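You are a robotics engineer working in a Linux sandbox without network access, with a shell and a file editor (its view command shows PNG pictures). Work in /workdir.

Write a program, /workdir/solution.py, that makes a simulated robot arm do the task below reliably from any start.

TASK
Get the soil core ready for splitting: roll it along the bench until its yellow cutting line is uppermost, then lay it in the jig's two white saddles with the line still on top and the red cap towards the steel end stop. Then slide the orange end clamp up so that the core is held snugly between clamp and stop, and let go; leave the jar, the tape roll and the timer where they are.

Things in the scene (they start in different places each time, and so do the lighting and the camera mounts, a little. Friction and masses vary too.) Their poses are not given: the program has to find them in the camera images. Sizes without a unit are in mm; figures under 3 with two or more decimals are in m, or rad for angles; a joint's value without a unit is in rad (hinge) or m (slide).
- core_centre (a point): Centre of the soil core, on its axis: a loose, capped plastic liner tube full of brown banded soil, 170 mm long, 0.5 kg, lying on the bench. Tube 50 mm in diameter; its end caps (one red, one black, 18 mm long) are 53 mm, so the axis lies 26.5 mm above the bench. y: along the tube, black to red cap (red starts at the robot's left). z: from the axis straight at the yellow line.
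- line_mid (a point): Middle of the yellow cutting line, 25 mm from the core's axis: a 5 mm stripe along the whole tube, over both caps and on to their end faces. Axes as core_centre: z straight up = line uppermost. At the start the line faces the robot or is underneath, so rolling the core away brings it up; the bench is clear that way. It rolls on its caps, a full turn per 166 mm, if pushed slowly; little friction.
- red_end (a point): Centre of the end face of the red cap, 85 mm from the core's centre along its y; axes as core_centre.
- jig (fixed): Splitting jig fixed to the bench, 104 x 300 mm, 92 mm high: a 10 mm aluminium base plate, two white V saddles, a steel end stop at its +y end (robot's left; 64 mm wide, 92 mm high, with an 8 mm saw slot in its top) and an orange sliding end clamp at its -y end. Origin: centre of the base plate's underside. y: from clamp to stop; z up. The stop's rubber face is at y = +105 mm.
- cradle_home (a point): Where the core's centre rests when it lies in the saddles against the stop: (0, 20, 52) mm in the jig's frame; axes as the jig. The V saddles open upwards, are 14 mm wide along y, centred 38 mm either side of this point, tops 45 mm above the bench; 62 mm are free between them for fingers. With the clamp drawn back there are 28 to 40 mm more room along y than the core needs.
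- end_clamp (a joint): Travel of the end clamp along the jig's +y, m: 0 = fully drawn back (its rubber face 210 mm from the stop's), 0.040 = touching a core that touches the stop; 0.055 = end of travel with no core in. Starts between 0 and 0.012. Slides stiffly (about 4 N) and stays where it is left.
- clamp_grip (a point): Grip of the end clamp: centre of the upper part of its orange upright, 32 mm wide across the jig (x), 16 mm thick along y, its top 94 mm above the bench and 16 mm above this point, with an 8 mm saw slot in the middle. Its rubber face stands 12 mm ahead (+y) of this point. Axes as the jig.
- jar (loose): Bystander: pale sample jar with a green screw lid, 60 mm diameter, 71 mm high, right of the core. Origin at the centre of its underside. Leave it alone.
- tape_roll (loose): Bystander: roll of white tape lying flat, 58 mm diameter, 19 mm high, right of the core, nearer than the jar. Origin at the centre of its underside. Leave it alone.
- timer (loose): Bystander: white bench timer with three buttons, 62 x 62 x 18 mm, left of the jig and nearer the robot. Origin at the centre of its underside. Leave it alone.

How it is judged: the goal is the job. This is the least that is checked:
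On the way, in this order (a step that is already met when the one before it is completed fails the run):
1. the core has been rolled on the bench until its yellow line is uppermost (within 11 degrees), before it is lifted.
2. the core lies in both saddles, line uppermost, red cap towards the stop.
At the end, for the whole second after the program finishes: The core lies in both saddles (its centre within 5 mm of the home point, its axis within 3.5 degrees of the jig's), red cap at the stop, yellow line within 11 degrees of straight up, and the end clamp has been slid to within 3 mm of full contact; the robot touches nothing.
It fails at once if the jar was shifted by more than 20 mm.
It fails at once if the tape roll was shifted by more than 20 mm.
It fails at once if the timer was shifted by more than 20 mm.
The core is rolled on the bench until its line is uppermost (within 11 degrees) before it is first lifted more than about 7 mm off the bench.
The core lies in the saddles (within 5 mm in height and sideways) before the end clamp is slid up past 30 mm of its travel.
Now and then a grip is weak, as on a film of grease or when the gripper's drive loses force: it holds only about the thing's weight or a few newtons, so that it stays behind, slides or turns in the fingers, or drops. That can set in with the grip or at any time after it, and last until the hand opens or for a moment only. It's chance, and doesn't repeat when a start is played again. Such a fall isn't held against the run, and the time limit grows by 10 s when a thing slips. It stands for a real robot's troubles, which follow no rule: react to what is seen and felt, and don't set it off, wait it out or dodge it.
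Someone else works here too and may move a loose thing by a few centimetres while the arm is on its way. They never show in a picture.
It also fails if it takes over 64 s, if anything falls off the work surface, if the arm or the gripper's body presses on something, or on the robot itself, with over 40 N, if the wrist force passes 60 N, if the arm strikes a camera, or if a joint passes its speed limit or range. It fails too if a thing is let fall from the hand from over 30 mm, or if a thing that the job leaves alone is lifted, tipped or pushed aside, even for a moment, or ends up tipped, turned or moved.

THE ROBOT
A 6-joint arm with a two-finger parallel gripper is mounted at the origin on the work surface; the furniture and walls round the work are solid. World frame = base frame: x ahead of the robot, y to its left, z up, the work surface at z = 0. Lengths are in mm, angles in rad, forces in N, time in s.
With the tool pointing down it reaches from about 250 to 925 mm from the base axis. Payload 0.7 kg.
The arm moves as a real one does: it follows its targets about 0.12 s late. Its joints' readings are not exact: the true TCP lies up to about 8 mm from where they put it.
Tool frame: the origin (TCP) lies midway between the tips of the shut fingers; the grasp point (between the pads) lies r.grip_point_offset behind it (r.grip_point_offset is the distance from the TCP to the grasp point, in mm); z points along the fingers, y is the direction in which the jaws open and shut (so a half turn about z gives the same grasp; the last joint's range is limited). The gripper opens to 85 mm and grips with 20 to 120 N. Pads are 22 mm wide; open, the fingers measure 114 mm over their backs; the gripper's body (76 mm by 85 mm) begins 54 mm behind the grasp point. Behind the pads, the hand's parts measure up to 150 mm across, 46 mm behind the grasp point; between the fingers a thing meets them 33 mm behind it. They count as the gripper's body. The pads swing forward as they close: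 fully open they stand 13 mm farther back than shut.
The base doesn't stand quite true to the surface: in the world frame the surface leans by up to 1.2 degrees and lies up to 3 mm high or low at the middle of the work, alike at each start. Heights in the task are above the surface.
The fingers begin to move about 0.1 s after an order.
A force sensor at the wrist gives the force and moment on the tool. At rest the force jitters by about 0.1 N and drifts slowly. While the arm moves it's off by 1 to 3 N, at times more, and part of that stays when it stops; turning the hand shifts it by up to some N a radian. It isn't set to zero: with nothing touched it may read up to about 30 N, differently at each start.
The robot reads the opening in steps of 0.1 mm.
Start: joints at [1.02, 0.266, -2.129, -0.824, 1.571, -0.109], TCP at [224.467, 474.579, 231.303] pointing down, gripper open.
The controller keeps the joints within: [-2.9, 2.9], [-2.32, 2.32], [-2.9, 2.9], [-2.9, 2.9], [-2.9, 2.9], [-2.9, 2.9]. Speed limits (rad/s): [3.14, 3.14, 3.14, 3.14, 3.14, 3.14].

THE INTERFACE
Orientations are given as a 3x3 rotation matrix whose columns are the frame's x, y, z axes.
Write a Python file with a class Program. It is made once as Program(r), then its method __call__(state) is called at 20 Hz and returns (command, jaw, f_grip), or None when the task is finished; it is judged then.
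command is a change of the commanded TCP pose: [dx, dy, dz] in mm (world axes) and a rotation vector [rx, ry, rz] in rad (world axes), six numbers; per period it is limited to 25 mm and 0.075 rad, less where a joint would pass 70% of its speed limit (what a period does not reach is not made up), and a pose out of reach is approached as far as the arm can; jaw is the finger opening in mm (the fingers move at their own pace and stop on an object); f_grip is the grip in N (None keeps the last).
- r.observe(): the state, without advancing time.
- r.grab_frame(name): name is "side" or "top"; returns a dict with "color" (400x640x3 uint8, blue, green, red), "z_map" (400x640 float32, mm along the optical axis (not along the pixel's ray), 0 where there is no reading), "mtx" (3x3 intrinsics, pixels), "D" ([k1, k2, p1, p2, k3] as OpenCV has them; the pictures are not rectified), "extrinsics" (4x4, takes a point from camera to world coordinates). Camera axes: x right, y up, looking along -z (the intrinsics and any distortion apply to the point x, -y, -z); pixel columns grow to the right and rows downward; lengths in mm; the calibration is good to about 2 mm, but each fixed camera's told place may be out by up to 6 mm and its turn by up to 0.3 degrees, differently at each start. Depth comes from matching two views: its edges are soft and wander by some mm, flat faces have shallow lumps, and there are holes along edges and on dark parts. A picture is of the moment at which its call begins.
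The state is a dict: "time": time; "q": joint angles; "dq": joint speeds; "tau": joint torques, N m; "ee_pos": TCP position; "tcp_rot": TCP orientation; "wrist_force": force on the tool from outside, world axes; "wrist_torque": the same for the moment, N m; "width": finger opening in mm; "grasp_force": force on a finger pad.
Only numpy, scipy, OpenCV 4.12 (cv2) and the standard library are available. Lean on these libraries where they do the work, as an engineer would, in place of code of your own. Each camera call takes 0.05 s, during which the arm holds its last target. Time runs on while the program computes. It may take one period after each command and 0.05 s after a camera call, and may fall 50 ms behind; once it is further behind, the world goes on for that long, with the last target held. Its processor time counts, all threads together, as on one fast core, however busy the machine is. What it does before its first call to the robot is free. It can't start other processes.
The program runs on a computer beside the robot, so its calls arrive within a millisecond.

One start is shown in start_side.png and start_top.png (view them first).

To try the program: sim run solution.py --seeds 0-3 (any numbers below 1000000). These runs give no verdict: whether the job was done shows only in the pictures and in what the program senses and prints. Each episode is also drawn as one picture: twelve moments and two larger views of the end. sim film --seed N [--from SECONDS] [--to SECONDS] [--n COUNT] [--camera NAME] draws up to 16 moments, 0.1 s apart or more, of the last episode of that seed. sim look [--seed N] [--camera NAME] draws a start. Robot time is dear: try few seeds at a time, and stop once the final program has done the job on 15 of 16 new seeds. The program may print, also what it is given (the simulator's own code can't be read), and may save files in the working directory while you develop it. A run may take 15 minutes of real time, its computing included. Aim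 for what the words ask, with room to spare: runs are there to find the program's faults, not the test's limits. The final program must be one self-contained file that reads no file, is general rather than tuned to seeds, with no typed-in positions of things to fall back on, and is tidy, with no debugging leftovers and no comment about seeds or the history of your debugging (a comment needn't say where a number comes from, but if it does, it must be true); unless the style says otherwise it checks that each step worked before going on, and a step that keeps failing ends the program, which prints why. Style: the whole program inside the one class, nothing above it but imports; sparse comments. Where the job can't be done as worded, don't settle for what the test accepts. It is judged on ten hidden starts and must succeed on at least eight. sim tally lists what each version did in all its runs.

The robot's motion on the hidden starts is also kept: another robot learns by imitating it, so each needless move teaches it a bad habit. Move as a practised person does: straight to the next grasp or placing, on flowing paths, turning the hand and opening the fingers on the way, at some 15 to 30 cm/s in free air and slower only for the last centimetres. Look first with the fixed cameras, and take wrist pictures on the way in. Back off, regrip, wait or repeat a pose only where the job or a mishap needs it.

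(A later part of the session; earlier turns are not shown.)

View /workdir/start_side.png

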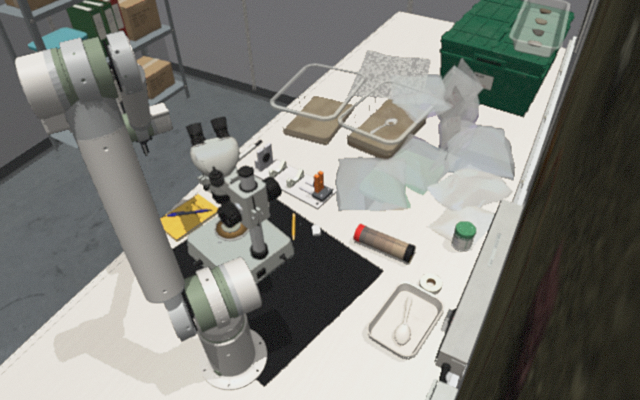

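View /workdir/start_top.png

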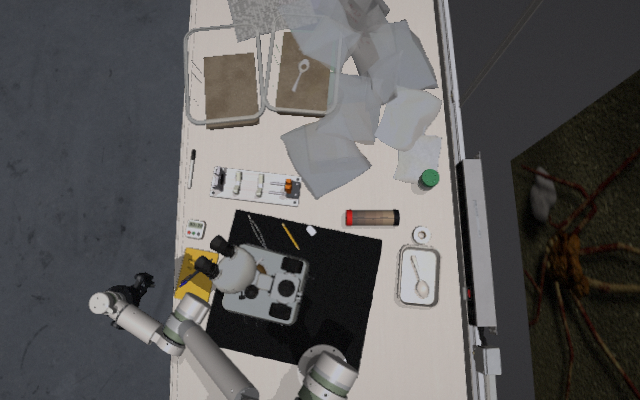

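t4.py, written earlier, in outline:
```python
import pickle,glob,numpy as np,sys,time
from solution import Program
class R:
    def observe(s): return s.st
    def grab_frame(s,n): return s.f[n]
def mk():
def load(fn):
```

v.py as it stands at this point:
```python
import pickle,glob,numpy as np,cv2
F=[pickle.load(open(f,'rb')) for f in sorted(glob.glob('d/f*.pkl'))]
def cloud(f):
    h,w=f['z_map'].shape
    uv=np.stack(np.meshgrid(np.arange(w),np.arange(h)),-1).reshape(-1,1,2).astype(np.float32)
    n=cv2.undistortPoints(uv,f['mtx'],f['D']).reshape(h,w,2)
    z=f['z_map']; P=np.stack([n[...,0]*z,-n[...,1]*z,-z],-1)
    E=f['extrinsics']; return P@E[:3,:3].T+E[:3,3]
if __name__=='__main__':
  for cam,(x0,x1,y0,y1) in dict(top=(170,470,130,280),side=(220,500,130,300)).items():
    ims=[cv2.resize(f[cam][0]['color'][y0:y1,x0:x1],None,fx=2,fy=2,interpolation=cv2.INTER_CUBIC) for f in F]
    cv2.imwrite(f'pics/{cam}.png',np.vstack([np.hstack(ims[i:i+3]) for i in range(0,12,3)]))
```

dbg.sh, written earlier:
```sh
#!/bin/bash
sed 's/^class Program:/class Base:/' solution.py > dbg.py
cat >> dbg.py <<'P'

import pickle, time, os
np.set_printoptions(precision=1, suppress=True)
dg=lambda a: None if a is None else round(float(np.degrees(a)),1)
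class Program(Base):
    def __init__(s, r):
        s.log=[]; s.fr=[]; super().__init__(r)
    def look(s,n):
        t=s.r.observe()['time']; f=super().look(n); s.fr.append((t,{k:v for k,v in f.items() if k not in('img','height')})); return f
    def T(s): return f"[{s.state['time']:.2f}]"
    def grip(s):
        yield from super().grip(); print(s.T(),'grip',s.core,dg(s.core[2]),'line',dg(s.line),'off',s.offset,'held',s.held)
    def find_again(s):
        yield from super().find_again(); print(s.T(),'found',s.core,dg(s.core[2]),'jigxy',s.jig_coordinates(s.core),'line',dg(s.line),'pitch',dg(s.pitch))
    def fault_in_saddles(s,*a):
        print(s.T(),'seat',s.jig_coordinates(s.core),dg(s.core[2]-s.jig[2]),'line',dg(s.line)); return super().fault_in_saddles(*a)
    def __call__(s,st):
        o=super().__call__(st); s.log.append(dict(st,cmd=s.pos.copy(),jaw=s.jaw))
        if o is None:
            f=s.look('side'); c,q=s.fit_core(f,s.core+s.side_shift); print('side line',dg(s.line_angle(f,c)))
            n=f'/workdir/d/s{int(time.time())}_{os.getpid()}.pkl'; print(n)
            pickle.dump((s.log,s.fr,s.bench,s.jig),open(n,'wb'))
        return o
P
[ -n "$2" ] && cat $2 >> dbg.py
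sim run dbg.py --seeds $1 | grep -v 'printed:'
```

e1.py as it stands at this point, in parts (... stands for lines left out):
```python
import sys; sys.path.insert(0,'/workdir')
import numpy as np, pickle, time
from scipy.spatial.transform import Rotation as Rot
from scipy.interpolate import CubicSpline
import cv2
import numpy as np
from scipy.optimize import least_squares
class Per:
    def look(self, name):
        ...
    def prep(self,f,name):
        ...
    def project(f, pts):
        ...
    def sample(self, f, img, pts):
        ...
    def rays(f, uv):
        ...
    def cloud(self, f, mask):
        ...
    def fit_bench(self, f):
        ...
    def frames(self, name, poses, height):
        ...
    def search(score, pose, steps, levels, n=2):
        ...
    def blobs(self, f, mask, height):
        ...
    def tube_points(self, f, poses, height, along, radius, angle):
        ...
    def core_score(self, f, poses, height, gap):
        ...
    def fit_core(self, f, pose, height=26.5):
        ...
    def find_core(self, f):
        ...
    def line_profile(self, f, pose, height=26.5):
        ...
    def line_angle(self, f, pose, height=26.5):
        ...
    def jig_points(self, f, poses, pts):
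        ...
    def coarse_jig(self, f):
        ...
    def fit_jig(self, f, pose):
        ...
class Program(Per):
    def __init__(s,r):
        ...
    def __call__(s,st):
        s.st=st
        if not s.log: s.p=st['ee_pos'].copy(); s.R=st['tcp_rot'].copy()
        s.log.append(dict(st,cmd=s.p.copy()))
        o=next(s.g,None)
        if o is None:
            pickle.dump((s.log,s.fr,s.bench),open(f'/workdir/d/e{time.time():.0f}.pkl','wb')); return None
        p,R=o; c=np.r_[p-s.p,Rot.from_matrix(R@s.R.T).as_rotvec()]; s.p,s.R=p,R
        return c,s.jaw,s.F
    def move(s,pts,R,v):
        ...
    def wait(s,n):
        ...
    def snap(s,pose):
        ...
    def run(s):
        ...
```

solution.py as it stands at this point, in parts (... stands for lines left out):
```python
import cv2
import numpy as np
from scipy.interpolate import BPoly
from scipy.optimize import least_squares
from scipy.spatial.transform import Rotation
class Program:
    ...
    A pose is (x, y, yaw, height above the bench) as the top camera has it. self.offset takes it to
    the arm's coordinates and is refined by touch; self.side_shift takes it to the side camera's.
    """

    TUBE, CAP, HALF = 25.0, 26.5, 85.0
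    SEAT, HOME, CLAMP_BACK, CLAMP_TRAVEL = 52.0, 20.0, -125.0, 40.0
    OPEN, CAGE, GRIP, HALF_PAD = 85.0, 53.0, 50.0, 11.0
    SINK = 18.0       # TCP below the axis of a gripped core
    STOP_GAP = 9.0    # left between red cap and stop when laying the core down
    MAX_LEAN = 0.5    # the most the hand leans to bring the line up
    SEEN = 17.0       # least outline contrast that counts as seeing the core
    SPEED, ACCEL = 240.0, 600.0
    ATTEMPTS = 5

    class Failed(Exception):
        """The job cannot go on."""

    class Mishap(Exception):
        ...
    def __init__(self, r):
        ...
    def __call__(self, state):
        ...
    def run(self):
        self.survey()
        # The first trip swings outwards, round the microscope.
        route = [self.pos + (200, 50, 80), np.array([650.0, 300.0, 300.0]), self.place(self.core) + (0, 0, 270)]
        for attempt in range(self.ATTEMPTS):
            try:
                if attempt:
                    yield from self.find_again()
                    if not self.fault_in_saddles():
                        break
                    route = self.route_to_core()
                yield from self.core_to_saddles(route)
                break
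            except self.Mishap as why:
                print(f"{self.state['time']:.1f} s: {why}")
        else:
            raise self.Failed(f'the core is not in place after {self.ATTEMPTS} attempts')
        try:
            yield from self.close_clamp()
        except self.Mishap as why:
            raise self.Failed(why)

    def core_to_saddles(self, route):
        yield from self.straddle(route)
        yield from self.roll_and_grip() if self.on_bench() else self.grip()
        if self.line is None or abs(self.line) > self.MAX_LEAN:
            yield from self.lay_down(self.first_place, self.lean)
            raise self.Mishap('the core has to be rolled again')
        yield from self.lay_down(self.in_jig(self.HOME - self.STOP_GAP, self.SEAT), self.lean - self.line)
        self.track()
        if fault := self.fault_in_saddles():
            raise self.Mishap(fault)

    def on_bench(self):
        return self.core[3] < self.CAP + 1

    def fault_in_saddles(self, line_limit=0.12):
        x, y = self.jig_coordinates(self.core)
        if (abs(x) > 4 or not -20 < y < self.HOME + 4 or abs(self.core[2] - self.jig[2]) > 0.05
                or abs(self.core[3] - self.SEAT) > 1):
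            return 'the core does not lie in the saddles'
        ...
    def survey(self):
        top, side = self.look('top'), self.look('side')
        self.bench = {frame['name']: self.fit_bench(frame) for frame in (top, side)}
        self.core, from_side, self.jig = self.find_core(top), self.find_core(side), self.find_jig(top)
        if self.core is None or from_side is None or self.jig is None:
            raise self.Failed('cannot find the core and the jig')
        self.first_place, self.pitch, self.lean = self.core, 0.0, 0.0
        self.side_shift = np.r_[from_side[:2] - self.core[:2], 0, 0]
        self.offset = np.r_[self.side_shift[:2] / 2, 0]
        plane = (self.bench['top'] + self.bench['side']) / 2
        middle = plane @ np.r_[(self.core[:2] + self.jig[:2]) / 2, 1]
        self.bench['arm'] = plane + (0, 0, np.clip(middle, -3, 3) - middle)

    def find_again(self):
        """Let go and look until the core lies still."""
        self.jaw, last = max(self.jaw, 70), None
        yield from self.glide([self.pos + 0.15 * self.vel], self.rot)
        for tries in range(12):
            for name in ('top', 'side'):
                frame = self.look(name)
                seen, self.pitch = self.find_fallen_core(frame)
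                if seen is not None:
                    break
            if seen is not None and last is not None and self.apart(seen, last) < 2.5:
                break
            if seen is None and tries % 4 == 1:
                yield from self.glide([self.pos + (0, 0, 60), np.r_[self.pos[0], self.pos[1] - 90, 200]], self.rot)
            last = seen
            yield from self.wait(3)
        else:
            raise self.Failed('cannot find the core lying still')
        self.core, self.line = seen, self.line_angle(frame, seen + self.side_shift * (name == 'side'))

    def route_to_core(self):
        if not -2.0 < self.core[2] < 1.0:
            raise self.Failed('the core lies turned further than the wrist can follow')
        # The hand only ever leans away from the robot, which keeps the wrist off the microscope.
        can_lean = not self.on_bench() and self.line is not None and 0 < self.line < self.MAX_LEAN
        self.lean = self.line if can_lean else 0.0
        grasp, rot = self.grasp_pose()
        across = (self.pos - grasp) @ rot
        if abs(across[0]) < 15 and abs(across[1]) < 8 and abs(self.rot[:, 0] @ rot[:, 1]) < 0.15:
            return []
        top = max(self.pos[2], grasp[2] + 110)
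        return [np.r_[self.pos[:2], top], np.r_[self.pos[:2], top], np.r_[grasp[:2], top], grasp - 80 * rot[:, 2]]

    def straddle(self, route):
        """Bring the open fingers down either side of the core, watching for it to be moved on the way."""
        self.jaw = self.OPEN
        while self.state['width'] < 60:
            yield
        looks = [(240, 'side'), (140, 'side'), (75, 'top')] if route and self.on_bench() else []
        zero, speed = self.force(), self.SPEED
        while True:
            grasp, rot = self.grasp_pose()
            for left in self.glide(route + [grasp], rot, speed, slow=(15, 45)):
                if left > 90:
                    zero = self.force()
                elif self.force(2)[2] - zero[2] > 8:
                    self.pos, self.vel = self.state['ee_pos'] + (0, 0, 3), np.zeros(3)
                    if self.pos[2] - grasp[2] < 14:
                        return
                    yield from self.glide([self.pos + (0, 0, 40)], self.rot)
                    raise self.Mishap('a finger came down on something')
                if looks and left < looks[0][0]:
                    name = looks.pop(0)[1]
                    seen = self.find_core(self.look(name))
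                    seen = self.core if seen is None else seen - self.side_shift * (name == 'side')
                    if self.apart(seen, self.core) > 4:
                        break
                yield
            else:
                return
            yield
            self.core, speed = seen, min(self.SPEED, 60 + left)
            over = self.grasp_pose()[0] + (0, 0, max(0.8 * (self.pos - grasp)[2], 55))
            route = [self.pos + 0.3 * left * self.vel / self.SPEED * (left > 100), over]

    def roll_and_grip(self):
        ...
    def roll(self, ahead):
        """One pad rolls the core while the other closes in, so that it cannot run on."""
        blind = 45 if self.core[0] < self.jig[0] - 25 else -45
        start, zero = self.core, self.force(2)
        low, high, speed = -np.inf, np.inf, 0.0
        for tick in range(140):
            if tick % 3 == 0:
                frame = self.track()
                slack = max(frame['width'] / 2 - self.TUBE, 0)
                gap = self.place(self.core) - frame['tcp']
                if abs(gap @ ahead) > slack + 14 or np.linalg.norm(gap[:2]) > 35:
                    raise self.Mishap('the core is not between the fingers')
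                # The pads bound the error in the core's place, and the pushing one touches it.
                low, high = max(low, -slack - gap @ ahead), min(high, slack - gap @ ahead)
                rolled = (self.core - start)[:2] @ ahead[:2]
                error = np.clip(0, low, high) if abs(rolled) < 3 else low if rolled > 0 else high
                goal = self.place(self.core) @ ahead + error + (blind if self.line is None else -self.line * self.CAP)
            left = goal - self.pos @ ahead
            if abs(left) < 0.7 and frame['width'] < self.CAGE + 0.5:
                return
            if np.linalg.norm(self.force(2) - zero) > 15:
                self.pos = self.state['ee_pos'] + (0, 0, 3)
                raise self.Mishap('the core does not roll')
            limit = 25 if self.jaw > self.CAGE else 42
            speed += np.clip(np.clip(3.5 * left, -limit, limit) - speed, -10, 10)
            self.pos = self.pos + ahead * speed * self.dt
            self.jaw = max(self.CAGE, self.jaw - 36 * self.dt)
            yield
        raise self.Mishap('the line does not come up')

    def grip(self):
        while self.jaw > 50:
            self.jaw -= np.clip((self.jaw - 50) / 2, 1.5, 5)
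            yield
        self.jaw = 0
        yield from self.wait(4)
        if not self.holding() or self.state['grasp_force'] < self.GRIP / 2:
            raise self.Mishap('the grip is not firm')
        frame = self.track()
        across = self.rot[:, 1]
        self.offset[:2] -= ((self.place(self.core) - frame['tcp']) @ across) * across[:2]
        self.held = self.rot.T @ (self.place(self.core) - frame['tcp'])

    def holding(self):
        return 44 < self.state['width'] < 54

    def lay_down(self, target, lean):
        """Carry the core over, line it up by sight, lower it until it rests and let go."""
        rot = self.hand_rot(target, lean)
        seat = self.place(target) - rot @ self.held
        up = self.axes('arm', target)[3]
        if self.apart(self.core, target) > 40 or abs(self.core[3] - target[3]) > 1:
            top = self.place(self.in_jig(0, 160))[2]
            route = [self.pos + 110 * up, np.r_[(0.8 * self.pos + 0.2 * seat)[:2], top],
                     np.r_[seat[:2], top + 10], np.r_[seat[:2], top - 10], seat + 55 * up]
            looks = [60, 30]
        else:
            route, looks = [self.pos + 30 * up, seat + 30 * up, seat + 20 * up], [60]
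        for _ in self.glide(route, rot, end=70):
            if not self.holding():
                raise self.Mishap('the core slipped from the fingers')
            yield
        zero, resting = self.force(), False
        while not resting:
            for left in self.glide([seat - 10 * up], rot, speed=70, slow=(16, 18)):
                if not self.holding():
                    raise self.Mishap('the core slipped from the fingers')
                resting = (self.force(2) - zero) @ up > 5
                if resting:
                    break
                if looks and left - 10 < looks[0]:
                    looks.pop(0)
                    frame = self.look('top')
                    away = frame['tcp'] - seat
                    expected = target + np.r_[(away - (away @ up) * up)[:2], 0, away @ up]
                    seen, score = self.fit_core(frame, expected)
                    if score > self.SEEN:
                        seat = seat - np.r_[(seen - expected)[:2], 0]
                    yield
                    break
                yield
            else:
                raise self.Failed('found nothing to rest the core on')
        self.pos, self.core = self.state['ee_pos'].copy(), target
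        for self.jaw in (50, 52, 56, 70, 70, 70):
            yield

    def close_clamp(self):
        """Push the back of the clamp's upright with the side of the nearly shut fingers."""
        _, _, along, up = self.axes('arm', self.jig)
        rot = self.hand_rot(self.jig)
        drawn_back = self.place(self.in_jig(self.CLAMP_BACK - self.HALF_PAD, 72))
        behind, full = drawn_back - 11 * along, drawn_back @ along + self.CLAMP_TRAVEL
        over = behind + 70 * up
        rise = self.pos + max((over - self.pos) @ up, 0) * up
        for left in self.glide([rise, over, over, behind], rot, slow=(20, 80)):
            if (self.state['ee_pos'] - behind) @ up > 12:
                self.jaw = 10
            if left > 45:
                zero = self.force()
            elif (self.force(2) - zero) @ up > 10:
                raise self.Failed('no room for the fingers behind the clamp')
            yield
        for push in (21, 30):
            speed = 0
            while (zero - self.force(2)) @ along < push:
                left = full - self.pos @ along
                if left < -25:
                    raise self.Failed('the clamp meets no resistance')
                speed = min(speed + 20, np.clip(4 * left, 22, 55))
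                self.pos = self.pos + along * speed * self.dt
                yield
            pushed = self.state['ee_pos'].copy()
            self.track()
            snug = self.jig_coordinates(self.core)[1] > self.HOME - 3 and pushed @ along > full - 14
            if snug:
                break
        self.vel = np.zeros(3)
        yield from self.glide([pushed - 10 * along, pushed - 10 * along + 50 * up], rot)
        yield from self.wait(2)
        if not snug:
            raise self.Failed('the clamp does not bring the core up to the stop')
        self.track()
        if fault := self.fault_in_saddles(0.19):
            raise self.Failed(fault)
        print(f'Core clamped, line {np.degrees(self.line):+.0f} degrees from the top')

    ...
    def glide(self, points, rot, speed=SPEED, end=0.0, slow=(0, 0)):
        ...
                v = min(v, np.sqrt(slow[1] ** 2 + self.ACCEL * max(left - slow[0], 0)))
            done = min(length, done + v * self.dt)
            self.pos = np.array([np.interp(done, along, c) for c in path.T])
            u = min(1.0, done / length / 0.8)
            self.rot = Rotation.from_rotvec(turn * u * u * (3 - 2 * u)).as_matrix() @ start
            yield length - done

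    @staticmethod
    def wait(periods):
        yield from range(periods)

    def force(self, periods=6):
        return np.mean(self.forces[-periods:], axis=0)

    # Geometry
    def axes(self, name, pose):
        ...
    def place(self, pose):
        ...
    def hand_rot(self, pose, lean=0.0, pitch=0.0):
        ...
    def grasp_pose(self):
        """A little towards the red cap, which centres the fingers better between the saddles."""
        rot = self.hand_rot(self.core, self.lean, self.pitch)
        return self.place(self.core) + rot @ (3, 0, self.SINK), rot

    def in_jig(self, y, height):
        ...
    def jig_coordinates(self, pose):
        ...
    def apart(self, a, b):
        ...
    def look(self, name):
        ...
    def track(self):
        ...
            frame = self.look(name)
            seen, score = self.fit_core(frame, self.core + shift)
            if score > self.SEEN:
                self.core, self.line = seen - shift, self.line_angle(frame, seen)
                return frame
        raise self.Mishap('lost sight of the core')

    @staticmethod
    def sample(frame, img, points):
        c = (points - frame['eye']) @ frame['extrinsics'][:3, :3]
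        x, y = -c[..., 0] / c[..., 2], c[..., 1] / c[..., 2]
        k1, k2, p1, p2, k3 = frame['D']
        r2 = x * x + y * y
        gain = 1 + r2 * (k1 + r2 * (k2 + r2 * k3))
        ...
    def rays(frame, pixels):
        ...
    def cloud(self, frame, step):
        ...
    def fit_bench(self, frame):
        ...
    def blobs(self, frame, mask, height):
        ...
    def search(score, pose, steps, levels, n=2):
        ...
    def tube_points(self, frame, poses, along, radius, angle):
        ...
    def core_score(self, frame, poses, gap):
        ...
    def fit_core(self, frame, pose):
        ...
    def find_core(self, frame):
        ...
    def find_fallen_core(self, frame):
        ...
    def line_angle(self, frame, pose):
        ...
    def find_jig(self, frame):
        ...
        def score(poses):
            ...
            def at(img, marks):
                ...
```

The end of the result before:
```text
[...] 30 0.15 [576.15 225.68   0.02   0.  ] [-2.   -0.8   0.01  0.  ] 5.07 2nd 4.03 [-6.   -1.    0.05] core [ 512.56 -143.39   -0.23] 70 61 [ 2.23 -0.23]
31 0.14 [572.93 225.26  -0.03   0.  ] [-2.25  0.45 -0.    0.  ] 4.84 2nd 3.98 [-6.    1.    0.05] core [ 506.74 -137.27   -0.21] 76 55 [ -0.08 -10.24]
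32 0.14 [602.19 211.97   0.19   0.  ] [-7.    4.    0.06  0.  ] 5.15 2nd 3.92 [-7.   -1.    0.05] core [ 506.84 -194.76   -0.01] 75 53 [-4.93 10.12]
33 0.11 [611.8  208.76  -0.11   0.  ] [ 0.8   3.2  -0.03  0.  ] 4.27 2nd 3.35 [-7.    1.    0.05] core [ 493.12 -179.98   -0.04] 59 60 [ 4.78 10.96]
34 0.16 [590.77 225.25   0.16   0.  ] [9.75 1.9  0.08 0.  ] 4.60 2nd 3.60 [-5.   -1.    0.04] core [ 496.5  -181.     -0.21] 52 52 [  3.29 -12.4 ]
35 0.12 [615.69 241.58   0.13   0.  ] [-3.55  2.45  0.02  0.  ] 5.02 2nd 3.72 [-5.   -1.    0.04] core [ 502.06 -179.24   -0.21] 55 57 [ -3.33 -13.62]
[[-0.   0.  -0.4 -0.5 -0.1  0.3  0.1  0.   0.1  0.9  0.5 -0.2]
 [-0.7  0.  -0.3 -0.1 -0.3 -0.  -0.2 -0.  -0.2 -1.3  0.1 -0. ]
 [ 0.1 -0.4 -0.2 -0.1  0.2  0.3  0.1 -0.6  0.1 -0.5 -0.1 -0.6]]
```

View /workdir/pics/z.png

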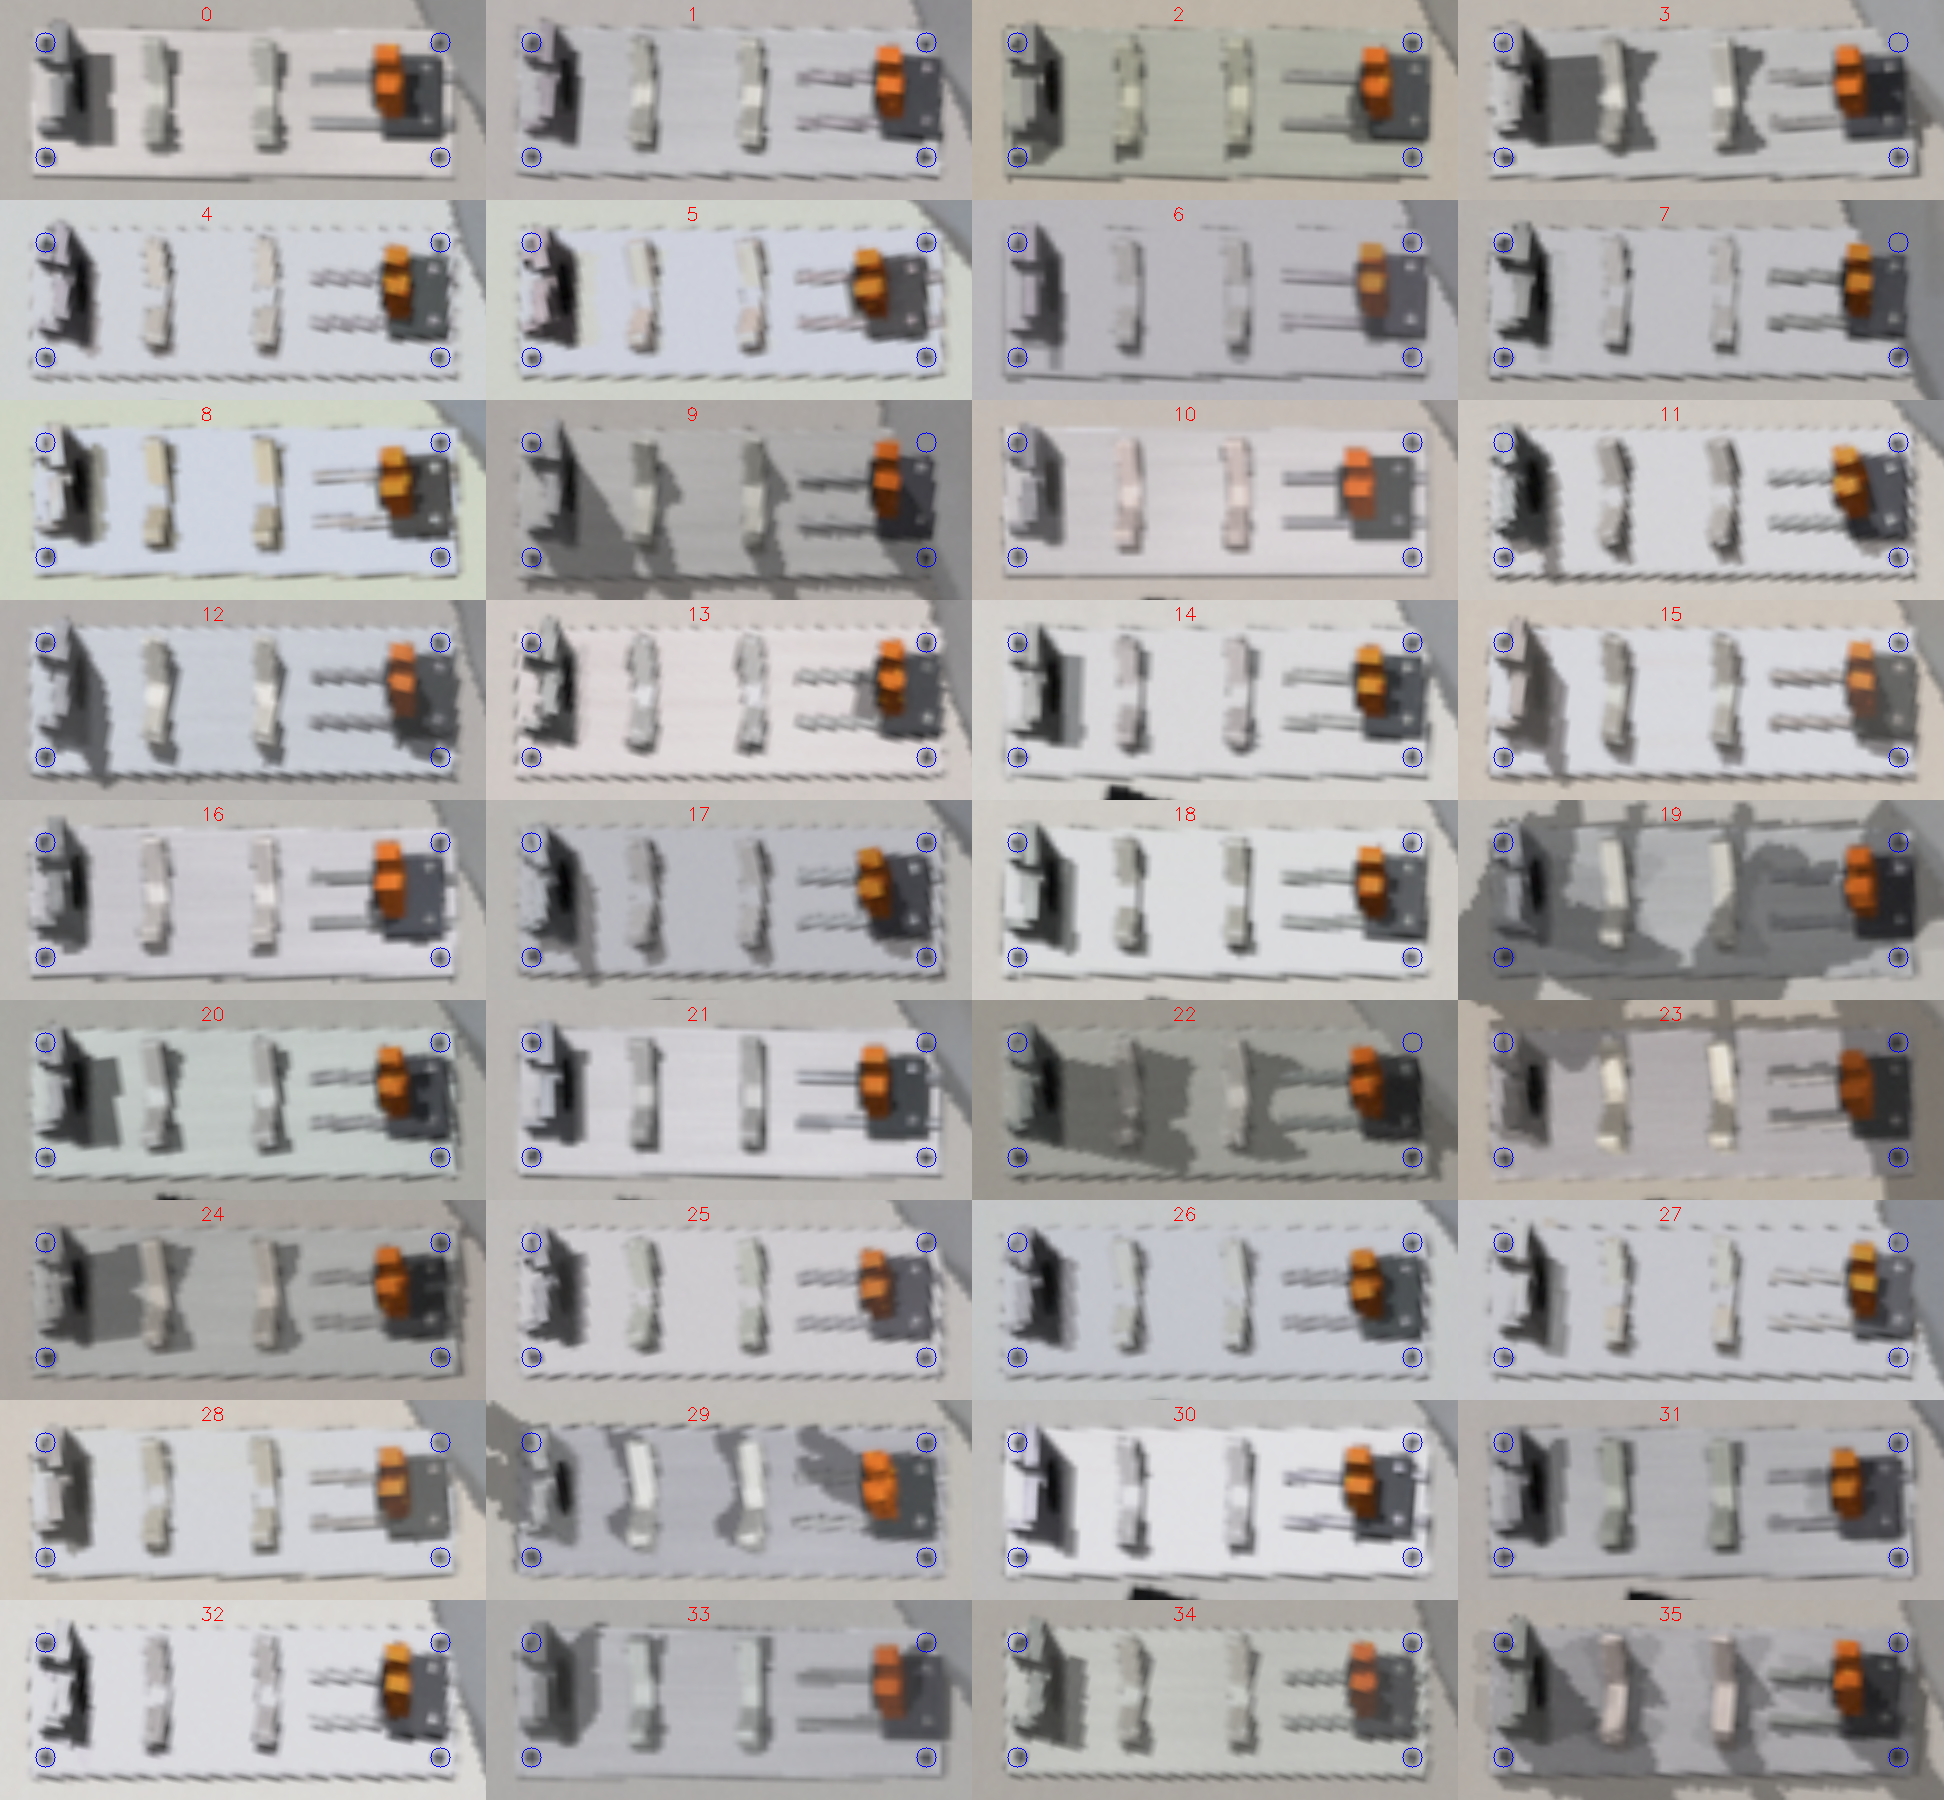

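```bash
cd /workdir; cat > t7.py <<'E'
from t4 import *
import cv2
from v import F
o=[]
for k,f in enumerate(F):
    p,r=mk(); r.f={n:f[n][0] for n in f}; p.survey(); top=p.look('top'); side=p.look('side')
    h,s,v=cv2.split(cv2.cvtColor(top['color'],cv2.COLOR_BGR2HSV))
    jar=p.blobs(top,(h>55)&(h<90)&(s>70),70)[0]; c,ex,ey,_=p.axes('top',p.core); d=jar-c[:2]; a,b=d@ex[:2],d@ey[:2]
    gap=np.hypot(max(a-85-26,0),-b-85)-30
    o.append((round(gap),round(a),deg(p.line_angle(side,p.core+p.side_shift)),deg(p.line_angle(top,p.core))))
print(sorted(o,key=lambda x:x[0]))
E
python3 t7.py
python3 - <<'E'
s=open('solution.py').read()
def rep(a,b):
    global s
    assert s.count(a)==1,a
    s=s.replace(a,b)
rep("1, n=6)","1, n=8)")
rep('''        yield from self.roll_and_grip() if self.on_bench() else self.grip()
        if self.line is None or abs(self.line) > self.MAX_LEAN:
''','''        yield from self.roll_and_grip() if self.free_to_roll() else self.grip()
        if self.line is None or not -0.1 < self.lean - self.line < self.MAX_LEAN:
''')
rep('''    def on_bench(self):
        return self.core[3] < self.CAP + 1
''','''    def free_to_roll(self):
        x, y, _, height = self.core
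        return height < self.CAP + 1 and y < self.jig[1] - 235 and x < self.jig[0] + 40
''')
rep("if route and self.on_bench() else","if route and self.free_to_roll() else")
rep('''        # The hand only ever leans away from the robot, which keeps the wrist off the microscope.
        can_lean = not self.on_bench() and self.line is not None and 0 < self.line < self.MAX_LEAN
        self.lean = self.line if can_lean else 0.0
''','''        # The hand only ever leans away from the robot, which keeps the wrist off the microscope.
        self.lean = 0.0
        if not self.free_to_roll():
            self.lean = max((self.jig[0] - self.core[0] - 10) / 260, 0)
            if self.lean > self.MAX_LEAN:
                raise self.Failed('the core lies too close to the microscope')
            if self.core[3] > self.CAP + 10 and self.line is not None and self.line < self.MAX_LEAN:
                self.lean = max(self.lean, self.line)
''')
rep("return self.place(self.core) + rot @ (3, 0, self.SINK), rot","return self.place(self.core) + rot @ (3, 0, self.SINK - 15 * self.lean), rot")
rep('''        for tries in range(12):
''','''        aside = sorted((self.place(p) + (0, 0, 190) for p in (self.first_place, self.in_jig(-100, 0))),
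                       key=lambda p: np.linalg.norm(p - self.pos))
        for tries in range(14):
''')
rep('''            if seen is None and tries % 4 == 1:
                yield from self.glide([self.pos + (0, 0, 60), np.r_[self.pos[0], self.pos[1] - 90, 200]], self.rot)
''','''            if seen is None and tries % 3 == 2 and aside:
                yield from self.glide([np.r_[self.pos[:2], 200], aside.pop()], self.hand_rot(self.jig))
''')
rep("if not self.holding() or self.state['grasp_force'] < self.GRIP / 2:","if abs(self.state['width'] - 2 * self.TUBE) > 5 or self.state['grasp_force'] < self.GRIP / 2:")
rep('''    def holding(self):
        return 44 < self.state['width'] < 54
''','''    def check_held(self):
        if self.state['width'] < 35:
            raise self.Mishap('the core slipped from the fingers')
''')
rep('''            if not self.holding():
                raise self.Mishap('the core slipped from the fingers')
            yield
''','''            self.check_held()
            yield
''')
rep('''                if not self.holding():
                    raise self.Mishap('the core slipped from the fingers')
                resting = (self.force(2) - zero) @ up > 5
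''','''                self.check_held()
                resting = (self.force(2) - zero) @ up > (5 if left < 20 else 11)
''')
rep(s[s.index("        behind, full = drawn_back"):s.index("            speed = 0\n            while (zero")],'''        full = drawn_back @ along + self.CLAMP_TRAVEL
        for margin in (13, 25):
            behind = drawn_back - margin * along
            over = behind + 70 * up
            rise = self.pos + max((over - self.pos) @ up, 0) * up
            zero = self.force() if margin == 13 else zero
            for left in self.glide([rise, over, over, behind], rot, slow=(20, 80)):
                if (self.state['ee_pos'] - behind) @ up > 12:
                    self.jaw = 10
                if left > 45:
                    zero = self.force()
                elif (self.force(2) - zero) @ up > 10:
                    self.halt()
                    break
                yield
            else:
                break
        else:
            raise self.Failed('no room for the fingers behind the clamp')
        for push in (18, 28):
'''.replace("            zero = self.force() if margin == 13 else zero\n",""))
rep("left < -25","left < -28")
rep('''            pushed = self.state['ee_pos'].copy()
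            self.track()
''','''            self.halt()
            pushed = self.pos
            yield
            self.track()
''')
rep("full - 14","full - 18")
rep("        self.vel = np.zeros(3)\n        yield from self.glide([pushed","        yield from self.glide([pushed")
rep("self.pos, self.vel = self.state['ee_pos'] + (0, 0, 3), np.zeros(3)","self.halt(3)")
rep("self.pos = self.state['ee_pos'] + (0, 0, 3)\n","self.halt(3)\n")
rep("        self.pos, self.core = self.state['ee_pos'].copy(), target\n","        self.halt()\n        self.core = target\n")
rep('''    @staticmethod
    def wait(''','''    def halt(self, lift=0.0):
        """Take the target back to where the arm is."""
        self.pos, self.vel = self.state['ee_pos'] + (0, 0, lift), np.zeros(3)

    @staticmethod
    def wait(''')
open('solution.py','w').write(s)
E
sed -i "s/pickle.dump((s.log,s.fr,/pickle.dump((s.log,s.fr[:2]+s.fr[2:][-32:],/" dbg.sh
./dbg.sh 118,119,110; ./dbg.sh 12 inj_c.py
```

```text
seed 118: ran (16.69 s, 0.09 s of it while the program computed)
  peaks (forces smoothed over 0.04 s; joint_speed as a share of its limit): {'wrist_N': 26.18, 'joint_speed': 0.26}; upsets: ['core was moved 15 mm at 3.3 s']
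    [7.19] grip [ 539.1 -140.6   -0.2   26.5] -12.3 line -1.1 off [-0.3 -5.1  0. ] held [ -2.8   0.  -17.3]
    [11.19] seat [-0.  12.6] -0.4 line -1.1
    [15.29] seat [-0.1 19.7] -0.1 line -0.8
    Core clamped, line -1 degrees from the top
    side line -1.5
    /workdir/d/s1799219794_2108.pkl
seed 119: ran (16.0 s)
  peaks (forces smoothed over 0.04 s; joint_speed as a share of its limit): {'wrist_N': 27.52, 'joint_speed': 0.26}; upsets: ['core was moved 27 mm at 3.4 s']
    [6.85] grip [ 521.4 -157.7   -0.2   26.5] -13.2 line -0.3 off [-2.6  0.8  0. ] held [ -3.6   0.  -17.2]
    [10.95] seat [ 0.2 11.6] 0.0 line -0.0
    [14.60] seat [-0.  19.2] -0.3 line 0.2
    Core clamped, line +0 degrees from the top
    side line 1.4
    /workdir/d/s1799219818_2107.pkl
seed 110: ran (16.75 s)
  peaks (forces smoothed over 0.04 s; joint_speed as a share of its limit): {'wrist_N': 28.65, 'joint_speed': 0.25}
    [7.40] grip [ 562.2 -167.2   -0.1   26.5] -4.3 line -0.9 off [ 7.5 -4.   0. ] held [ -3.5  -0.  -17.4]
    [11.20] seat [ 0.3 11.7] 0.2 line -2.0
    [15.35] seat [ 0.2 19.9] -0.2 line -2.0
    Core clamped, line -2 degrees from the top
    side line -3.0
    /workdir/d/s1799219791_2109.pkl
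seed 110 drawn, picture: /workdir/pics/film_55_110.png
seed 118 drawn, picture: /workdir/pics/film_55_118.png
seed 119 drawn, picture: /workdir/pics/film_55_119.png
3 run
seed 12: stopped at 14.37 s: the force at the wrist passed 60 N (14.37 s)
  peaks (forces smoothed over 0.04 s; joint_speed as a share of its limit): {'wrist_N': 65.95, 'joint_speed': 0.3}
    [7.30] grip [ 530.3 -145.4   -0.2   26.5] -12.8 line -1.0 off [-1.2 -1.8  0. ] held [ -3.6  -0.  -17.4]
    inject 8.75 [556.5  63.9 146.5]
    9.2 s: the core slipped from the fingers
    [12.65] found [523.6 129.1   0.1  26.5] 6.0 jigxy [-75.7 -87.8] line None pitch 0.0
    [12.65] seat [-75.7 -87.8] -2.6 line None
seed 12 drawn, picture: /workdir/pics/film_56_12.png
1 run
Traceback (most recent call last):
  File "/workdir/t7.py", line 8, in <module>
    jar=p.blobs(top,(h>55)&(h<90)&(s>70),70)[0]; c,ex,ey,_=p.axes('top',p.core); d=jar-c[:2]; a,b=d@ex[:2],d@ey[:2]
        ~~~~~~~~~~~~~~~~~~~~~~~~~~~~~~~~~~~~^^^
IndexError: list index out of range
```

```bash
cd /workdir; sim film --seed 12 --from 13.3 --to 14.37 --n 6 --camera side; sed -i 's/jar=p.blobs(top,(h>55)&(h<90)&(s>70),70)\[0\]/jar=(p.blobs(top,(h>45)\&(h<95)\&(s>50),70) or [np.zeros(2)])[0]/' t7.py; python3 t7.py
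```

View /workdir/pics/film_56_12.png

```text
picture: /workdir/pics/part_1_12.png
[(33, 95, None, None), (38, 137, -71.2, -67.4), (38, 111, -101.5, -82.0), (41, 129, -90.6, None), (42, 103, -95.8, -80.8), (46, 127, -91.0, -81.4), (46, 126, None, None), (46, 52, -69.5, -64.5), (47, 69, -55.2, -54.6), (48, 15, -93.8, -82.9), (49, 73, -77.5, -73.3), (49, 96, -102.2, None), (53, 55, -51.5, -50.0), (56, 86, None, None), (56, 143, -53.3, -51.9), (56, 92, -93.5, None), (59, 78, None, None), (60, 63, -65.2, -62.6), (60, 28, -89.9, -79.4), (64, 109, None, None), (67, 80, None, None), (69, 87, -82.9, -78.2), (70, 39, -79.3, -75.4), (71, 62, -76.8, -72.5), (72, 62, None, None), (74, 134, -91.7, -77.7), (75, 63, None, None), (77, 34, -100.5, None), (81, 101, None, None), (84, 90, None, None), (85, 18, None, None), (85, 56, -96.1, None), (89, 81, None, None), (105, 47, -63.9, -61.5), (107, 61, None, None), (107, 46, -100.0, None)]
```

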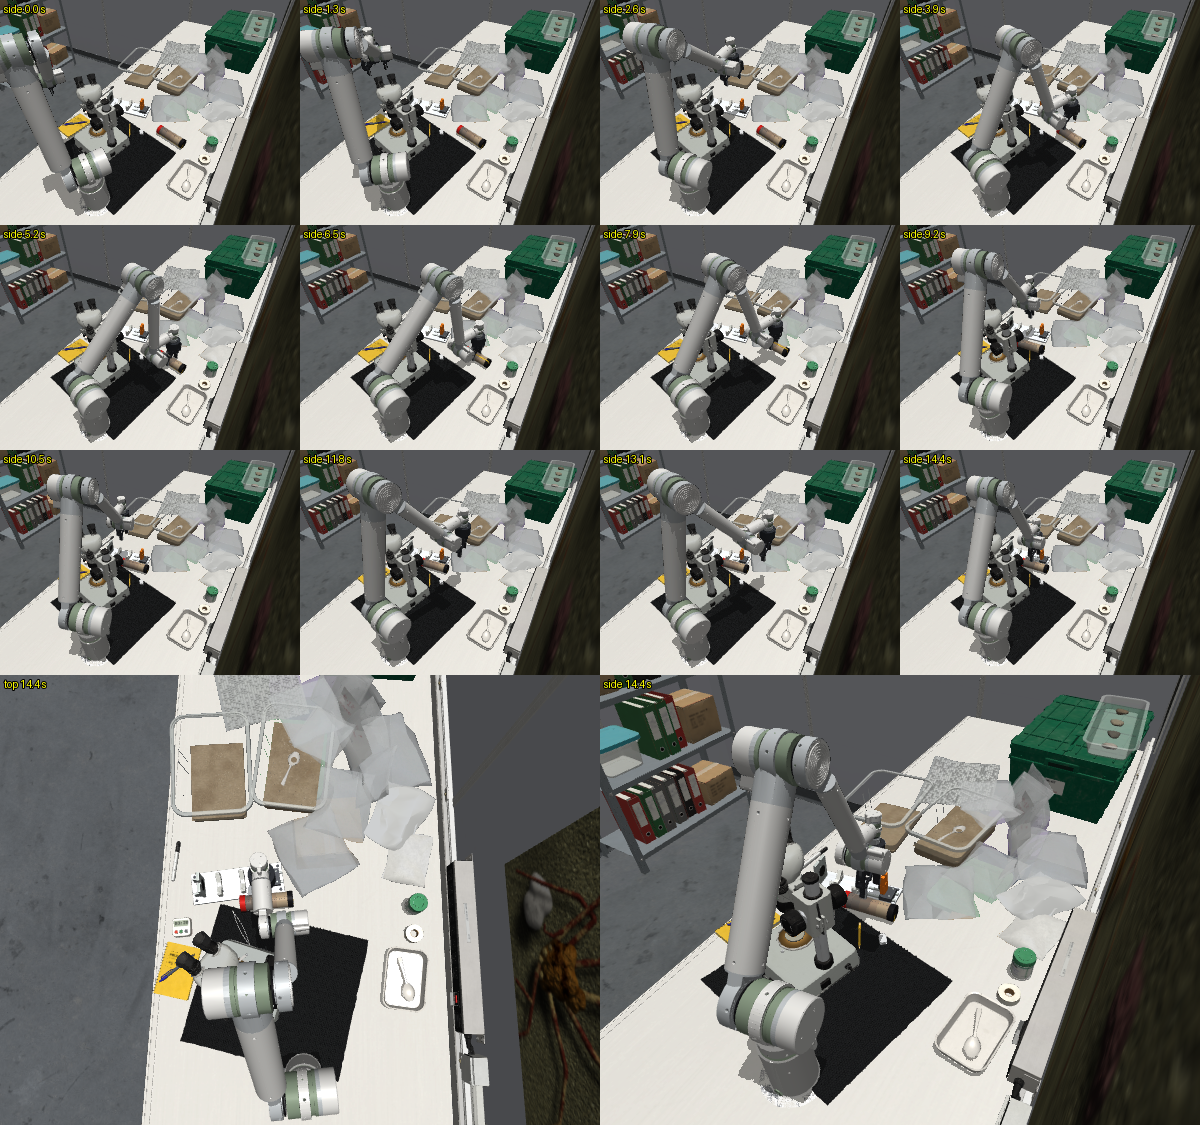

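```bash
cd /workdir; python3 - <<'E'
s=open('solution.py').read()
def rep(a,b):
    global s
    assert s.count(a)==1,a
    s=s.replace(a,b)
rep(s[s.index("    def route_to_core"):s.index("        grasp, rot = self.grasp_pose()\n        across")],'''    def plan_regrasp(self):
        """Choose the hold on a core that lies in or beside the jig, and return a route to it."""
        if not -2.0 < self.core[2] < 1.0:
            raise self.Failed('the core lies turned further than the wrist can follow')
        self.lean, self.hold = 0.0, np.array(self.HOLD)
        if not self.free_to_roll():
            # The hand only ever leans away from the robot, which keeps the wrist off the microscope.
            self.lean = max((self.jig[0] - self.core[0] - 10) / 260, 0)
            if self.lean > 0.35:
                raise self.Failed('the core lies too close to the microscope')
            if self.core[3] < self.CAP + 10:
                self.hold[2] -= 28 * self.lean
            elif self.line is not None and self.line < self.MAX_LEAN:
                self.lean = max(self.lean, self.line)
            # The fingers have room between the saddles, and between saddle and clamp.
            y = self.jig_coordinates(self.core)[1]
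            if -130 < y < 0 or y > 30:
                self.hold[0] = np.clip(min(-58 - y, self.HOME - y, key=abs), -45, 45)
''')
rep("route = self.route_to_core()","route = self.plan_regrasp()")
rep('''    SINK = 18.0       # TCP below the axis of a gripped core
    STOP_GAP = 9.0    # left between red cap and stop when laying the core down
    MAX_LEAN = 0.5    # the most the hand leans to bring the line up
    SEEN = 17.0       # least outline contrast that counts as seeing the core
''','''    HOLD = (3.0, 0.0, 18.0)  # TCP from the core's centre, in tool axes: towards the red cap, and below the axis
    STOP_GAP = 9.0           # left between red cap and stop when laying the core down
    MAX_LEAN = 0.5           # the most the hand leans to bring the line up
    SEEN = 17.0              # least outline contrast that counts as seeing the core
''')
rep('''        """A little towards the red cap, which centres the fingers better between the saddles."""\n''','')
rep("rot @ (3, 0, self.SINK - 15 * self.lean), rot","rot @ self.hold, rot")
rep("self.first_place, self.pitch, self.lean = self.core, 0.0, 0.0","self.first_place, self.pitch, self.lean, self.hold = self.core, 0.0, 0.0, np.array(self.HOLD)")
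rep('''        if self.line is None or not -0.1 < self.lean - self.line < self.MAX_LEAN:
''','''        fits_between_saddles = abs(self.hold[0] - self.STOP_GAP) < 12
        if self.line is None or not -0.1 < self.lean - self.line < self.MAX_LEAN or not fits_between_saddles:
''')
rep("raise self.Mishap('the core has to be rolled again')","raise self.Mishap('the core is back on the bench for a fresh start')")
rep('''        self.jaw = self.OPEN
        while self.state['width'] < 60:
            yield
        looks = [(240, 'side'), (140, 'side'), (75, 'top')] if route and self.free_to_roll() else []
''','''        self.jaw, slow = (self.OPEN, (15, 45)) if self.free_to_roll() else (68, (70, 50))
        while self.state['width'] < 60:
            yield
        looks = [(240, 'side'), (140, 'side'), (75, 'top')] if route and self.free_to_roll() else []
''')
rep("rot, speed, slow=(15, 45)):","rot, speed, slow=slow):")
rep('''        while self.jaw > 50:
            self.jaw -= np.clip((self.jaw - 50) / 2, 1.5, 5)
            yield
''','''        zero = self.force(2)
        while self.jaw > 50:
            self.jaw -= 1.5
            if self.force(1)[2] - zero[2] > 8:  # the pads swing forwards as they close
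                self.pos = self.pos + (0, 0, 1)
            yield
''')
rep("        self.jaw, last = max(self.jaw, 70), None","        self.jaw, last = max(self.jaw, 68), None")
open('solution.py','w').write(s)
E
cat > inj_e.py <<'E'
_c=Program.__call__
def call(s,st):
    o=_c(s,st)
    if o is None: return o
    p=st['ee_pos']
    if not hasattr(s,'t_drop') and s.jaw==0 and hasattr(s,'held') and p[1]>110: s.t_drop=st['time']; print('inject',st['time'],p)
    if hasattr(s,'t_drop') and st['time']-s.t_drop<0.14: return o[0],54,o[2]
    return o
Program.__call__=call
E
./dbg.sh 12 inj_c.py; ./dbg.sh 14,15 inj_e.py
```

```text
seed 12: ran (33.41 s, 0.06 s of it while the program computed)
  peaks (forces smoothed over 0.04 s; joint_speed as a share of its limit): {'wrist_N': 24.3, 'joint_speed': 0.35}
    [7.26] grip [ 530.  -145.    -0.2   26.5] -12.9 line -0.9 off [-1.1 -1.8  0. ] held [ -3.4  -0.  -17.4]
    inject 8.7083 [556.5  63.8 146.5]
    9.1 s: the core slipped from the fingers
    [12.61] found [523.  127.9   0.1  26.5] 6.6 jigxy [-76.5 -88.9] line None pitch 0.0
    [12.61] seat [-76.5 -88.9] -2.1 line None
    [16.61] grip [524.1 127.9   0.1  26.5] 6.3 line None off [-2.2 -2.   0. ] held [-31.3   0.1 -11.9]
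    20.1 s: the core is back on the bench for a fresh start
    [20.31] found [ 476.5 -132.2   -0.2   26.5] -13.2 jigxy [-161.3 -339.1] line None pitch 0.0
    [20.31] seat [-161.3 -339.1] -21.8 line None
    [24.11] grip [ 544.5 -148.1   -0.2   26.5] -13.2 line -0.7 off [-1.5 -2.1  0. ] held [ -3.1  -0.  -17.4]
    [28.11] seat [ 0.5 11.5] -0.2 line -0.4
    [32.01] seat [ 0.5 18.9] -0.1 line -1.2
    Core clamped, line -1 degrees from the top
    side line -2.9
    /workdir/d/s1799220073_2239.pkl
seed 12 drawn, picture: /workdir/pics/film_57_12.png
1 run
seed 14: ran (30.38 s, 0.23 s of it while the program computed)
  peaks (forces smoothed over 0.04 s; joint_speed as a share of its limit): {'wrist_N': 27.41, 'joint_speed': 0.33}
    [7.17] grip [ 547.4 -159.2    0.1   26.5] 5.2 line 0.5 off [-2.4 -3.3  0. ] held [ -2.9   0.  -17.2]
    inject 8.9167 [580.7 120.8 154.1]
    9.3 s: the core slipped from the fingers
    [9.92] found [587.6 195.1  -0.6  54.3] -37.2 jigxy [-11.4 -41.5] line 58.9 pitch 9.7
    [9.92] seat [-11.4 -41.5] -36.7 line 58.9
    [13.32] grip [587.4 194.9  -0.7  54.3] -37.8 line 58.2 off [-0.5 -4.8  0. ] held [ 16.1  -0.  -17.1]
    17.1 s: the core is back on the bench for a fresh start
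    [17.32] found [ 507.1 -163.9    0.1   26.5] 5.8 jigxy [ -89. -401.] line 56.7 pitch 0.0
    [17.32] seat [ -89. -401.] 6.3 line 56.7
    [20.82] grip [ 478.8 -168.1    0.1   26.5] 6.1 line -1.0 off [-2.7 -5.   0. ] held [ -2.7   0.  -16.9]
    [25.12] seat [ 0.1 13.9] -0.3 line 2.9
    [28.92] seat [ 0.2 19.4] -0.1 line 2.6
    Core clamped, line +3 degrees from the top
    side line 1.0
    /workdir/d/s1799220187_2264.pkl
seed 15: ran (28.47 s, 0.07 s of it while the program computed)
  peaks (forces smoothed over 0.04 s; joint_speed as a share of its limit): {'wrist_N': 31.53, 'joint_speed': 0.27}
    [6.92] grip [ 542.1 -153.5   -0.3   26.5] -16.0 line -1.3 off [-2.9 -1.9  0. ] held [ -3.3   0.  -17.3]
    inject 8.625 [565.5 116.3 154.3]
    9.0 s: the core slipped from the fingers
    [9.82] found [564.  184.6  -0.7  53.4] -38.5 jigxy [-15.9 -46.8] line 52.4 pitch 8.6
    [9.82] seat [-15.9 -46.8] -37.6 line 52.4
    [13.18] grip [563.4 184.4  -0.7  53.4] -38.8 line 54.1 off [-1.8 -2.8  0. ] held [11.2 -0.  -3.3]
    16.8 s: the core is back on the bench for a fresh start
    [17.02] found [ 499.  -142.4   -0.3   26.5] -14.7 jigxy [ -75.5 -374.8] line 52.5 pitch 0.0
    [17.02] seat [ -75.5 -374.8] -13.7 line 52.5
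    [19.12] grip [ 475.9 -136.    -0.3   26.5] -14.7 line 1.7 off [-3.2 -2.4  0. ] held [ -3.1   0.  -17.8]
    [23.27] seat [-0.  12.9] -0.0 line 0.5
    [27.07] seat [ 0.3 19.3] -0.2 line -0.4
    Core clamped, line -0 degrees from the top
    side line -0.6
    /workdir/d/s1799220265_2265.pkl
seed 14 drawn, picture: /workdir/pics/film_59_14.png
seed 15 drawn, picture: /workdir/pics/film_59_15.png
2 run
```

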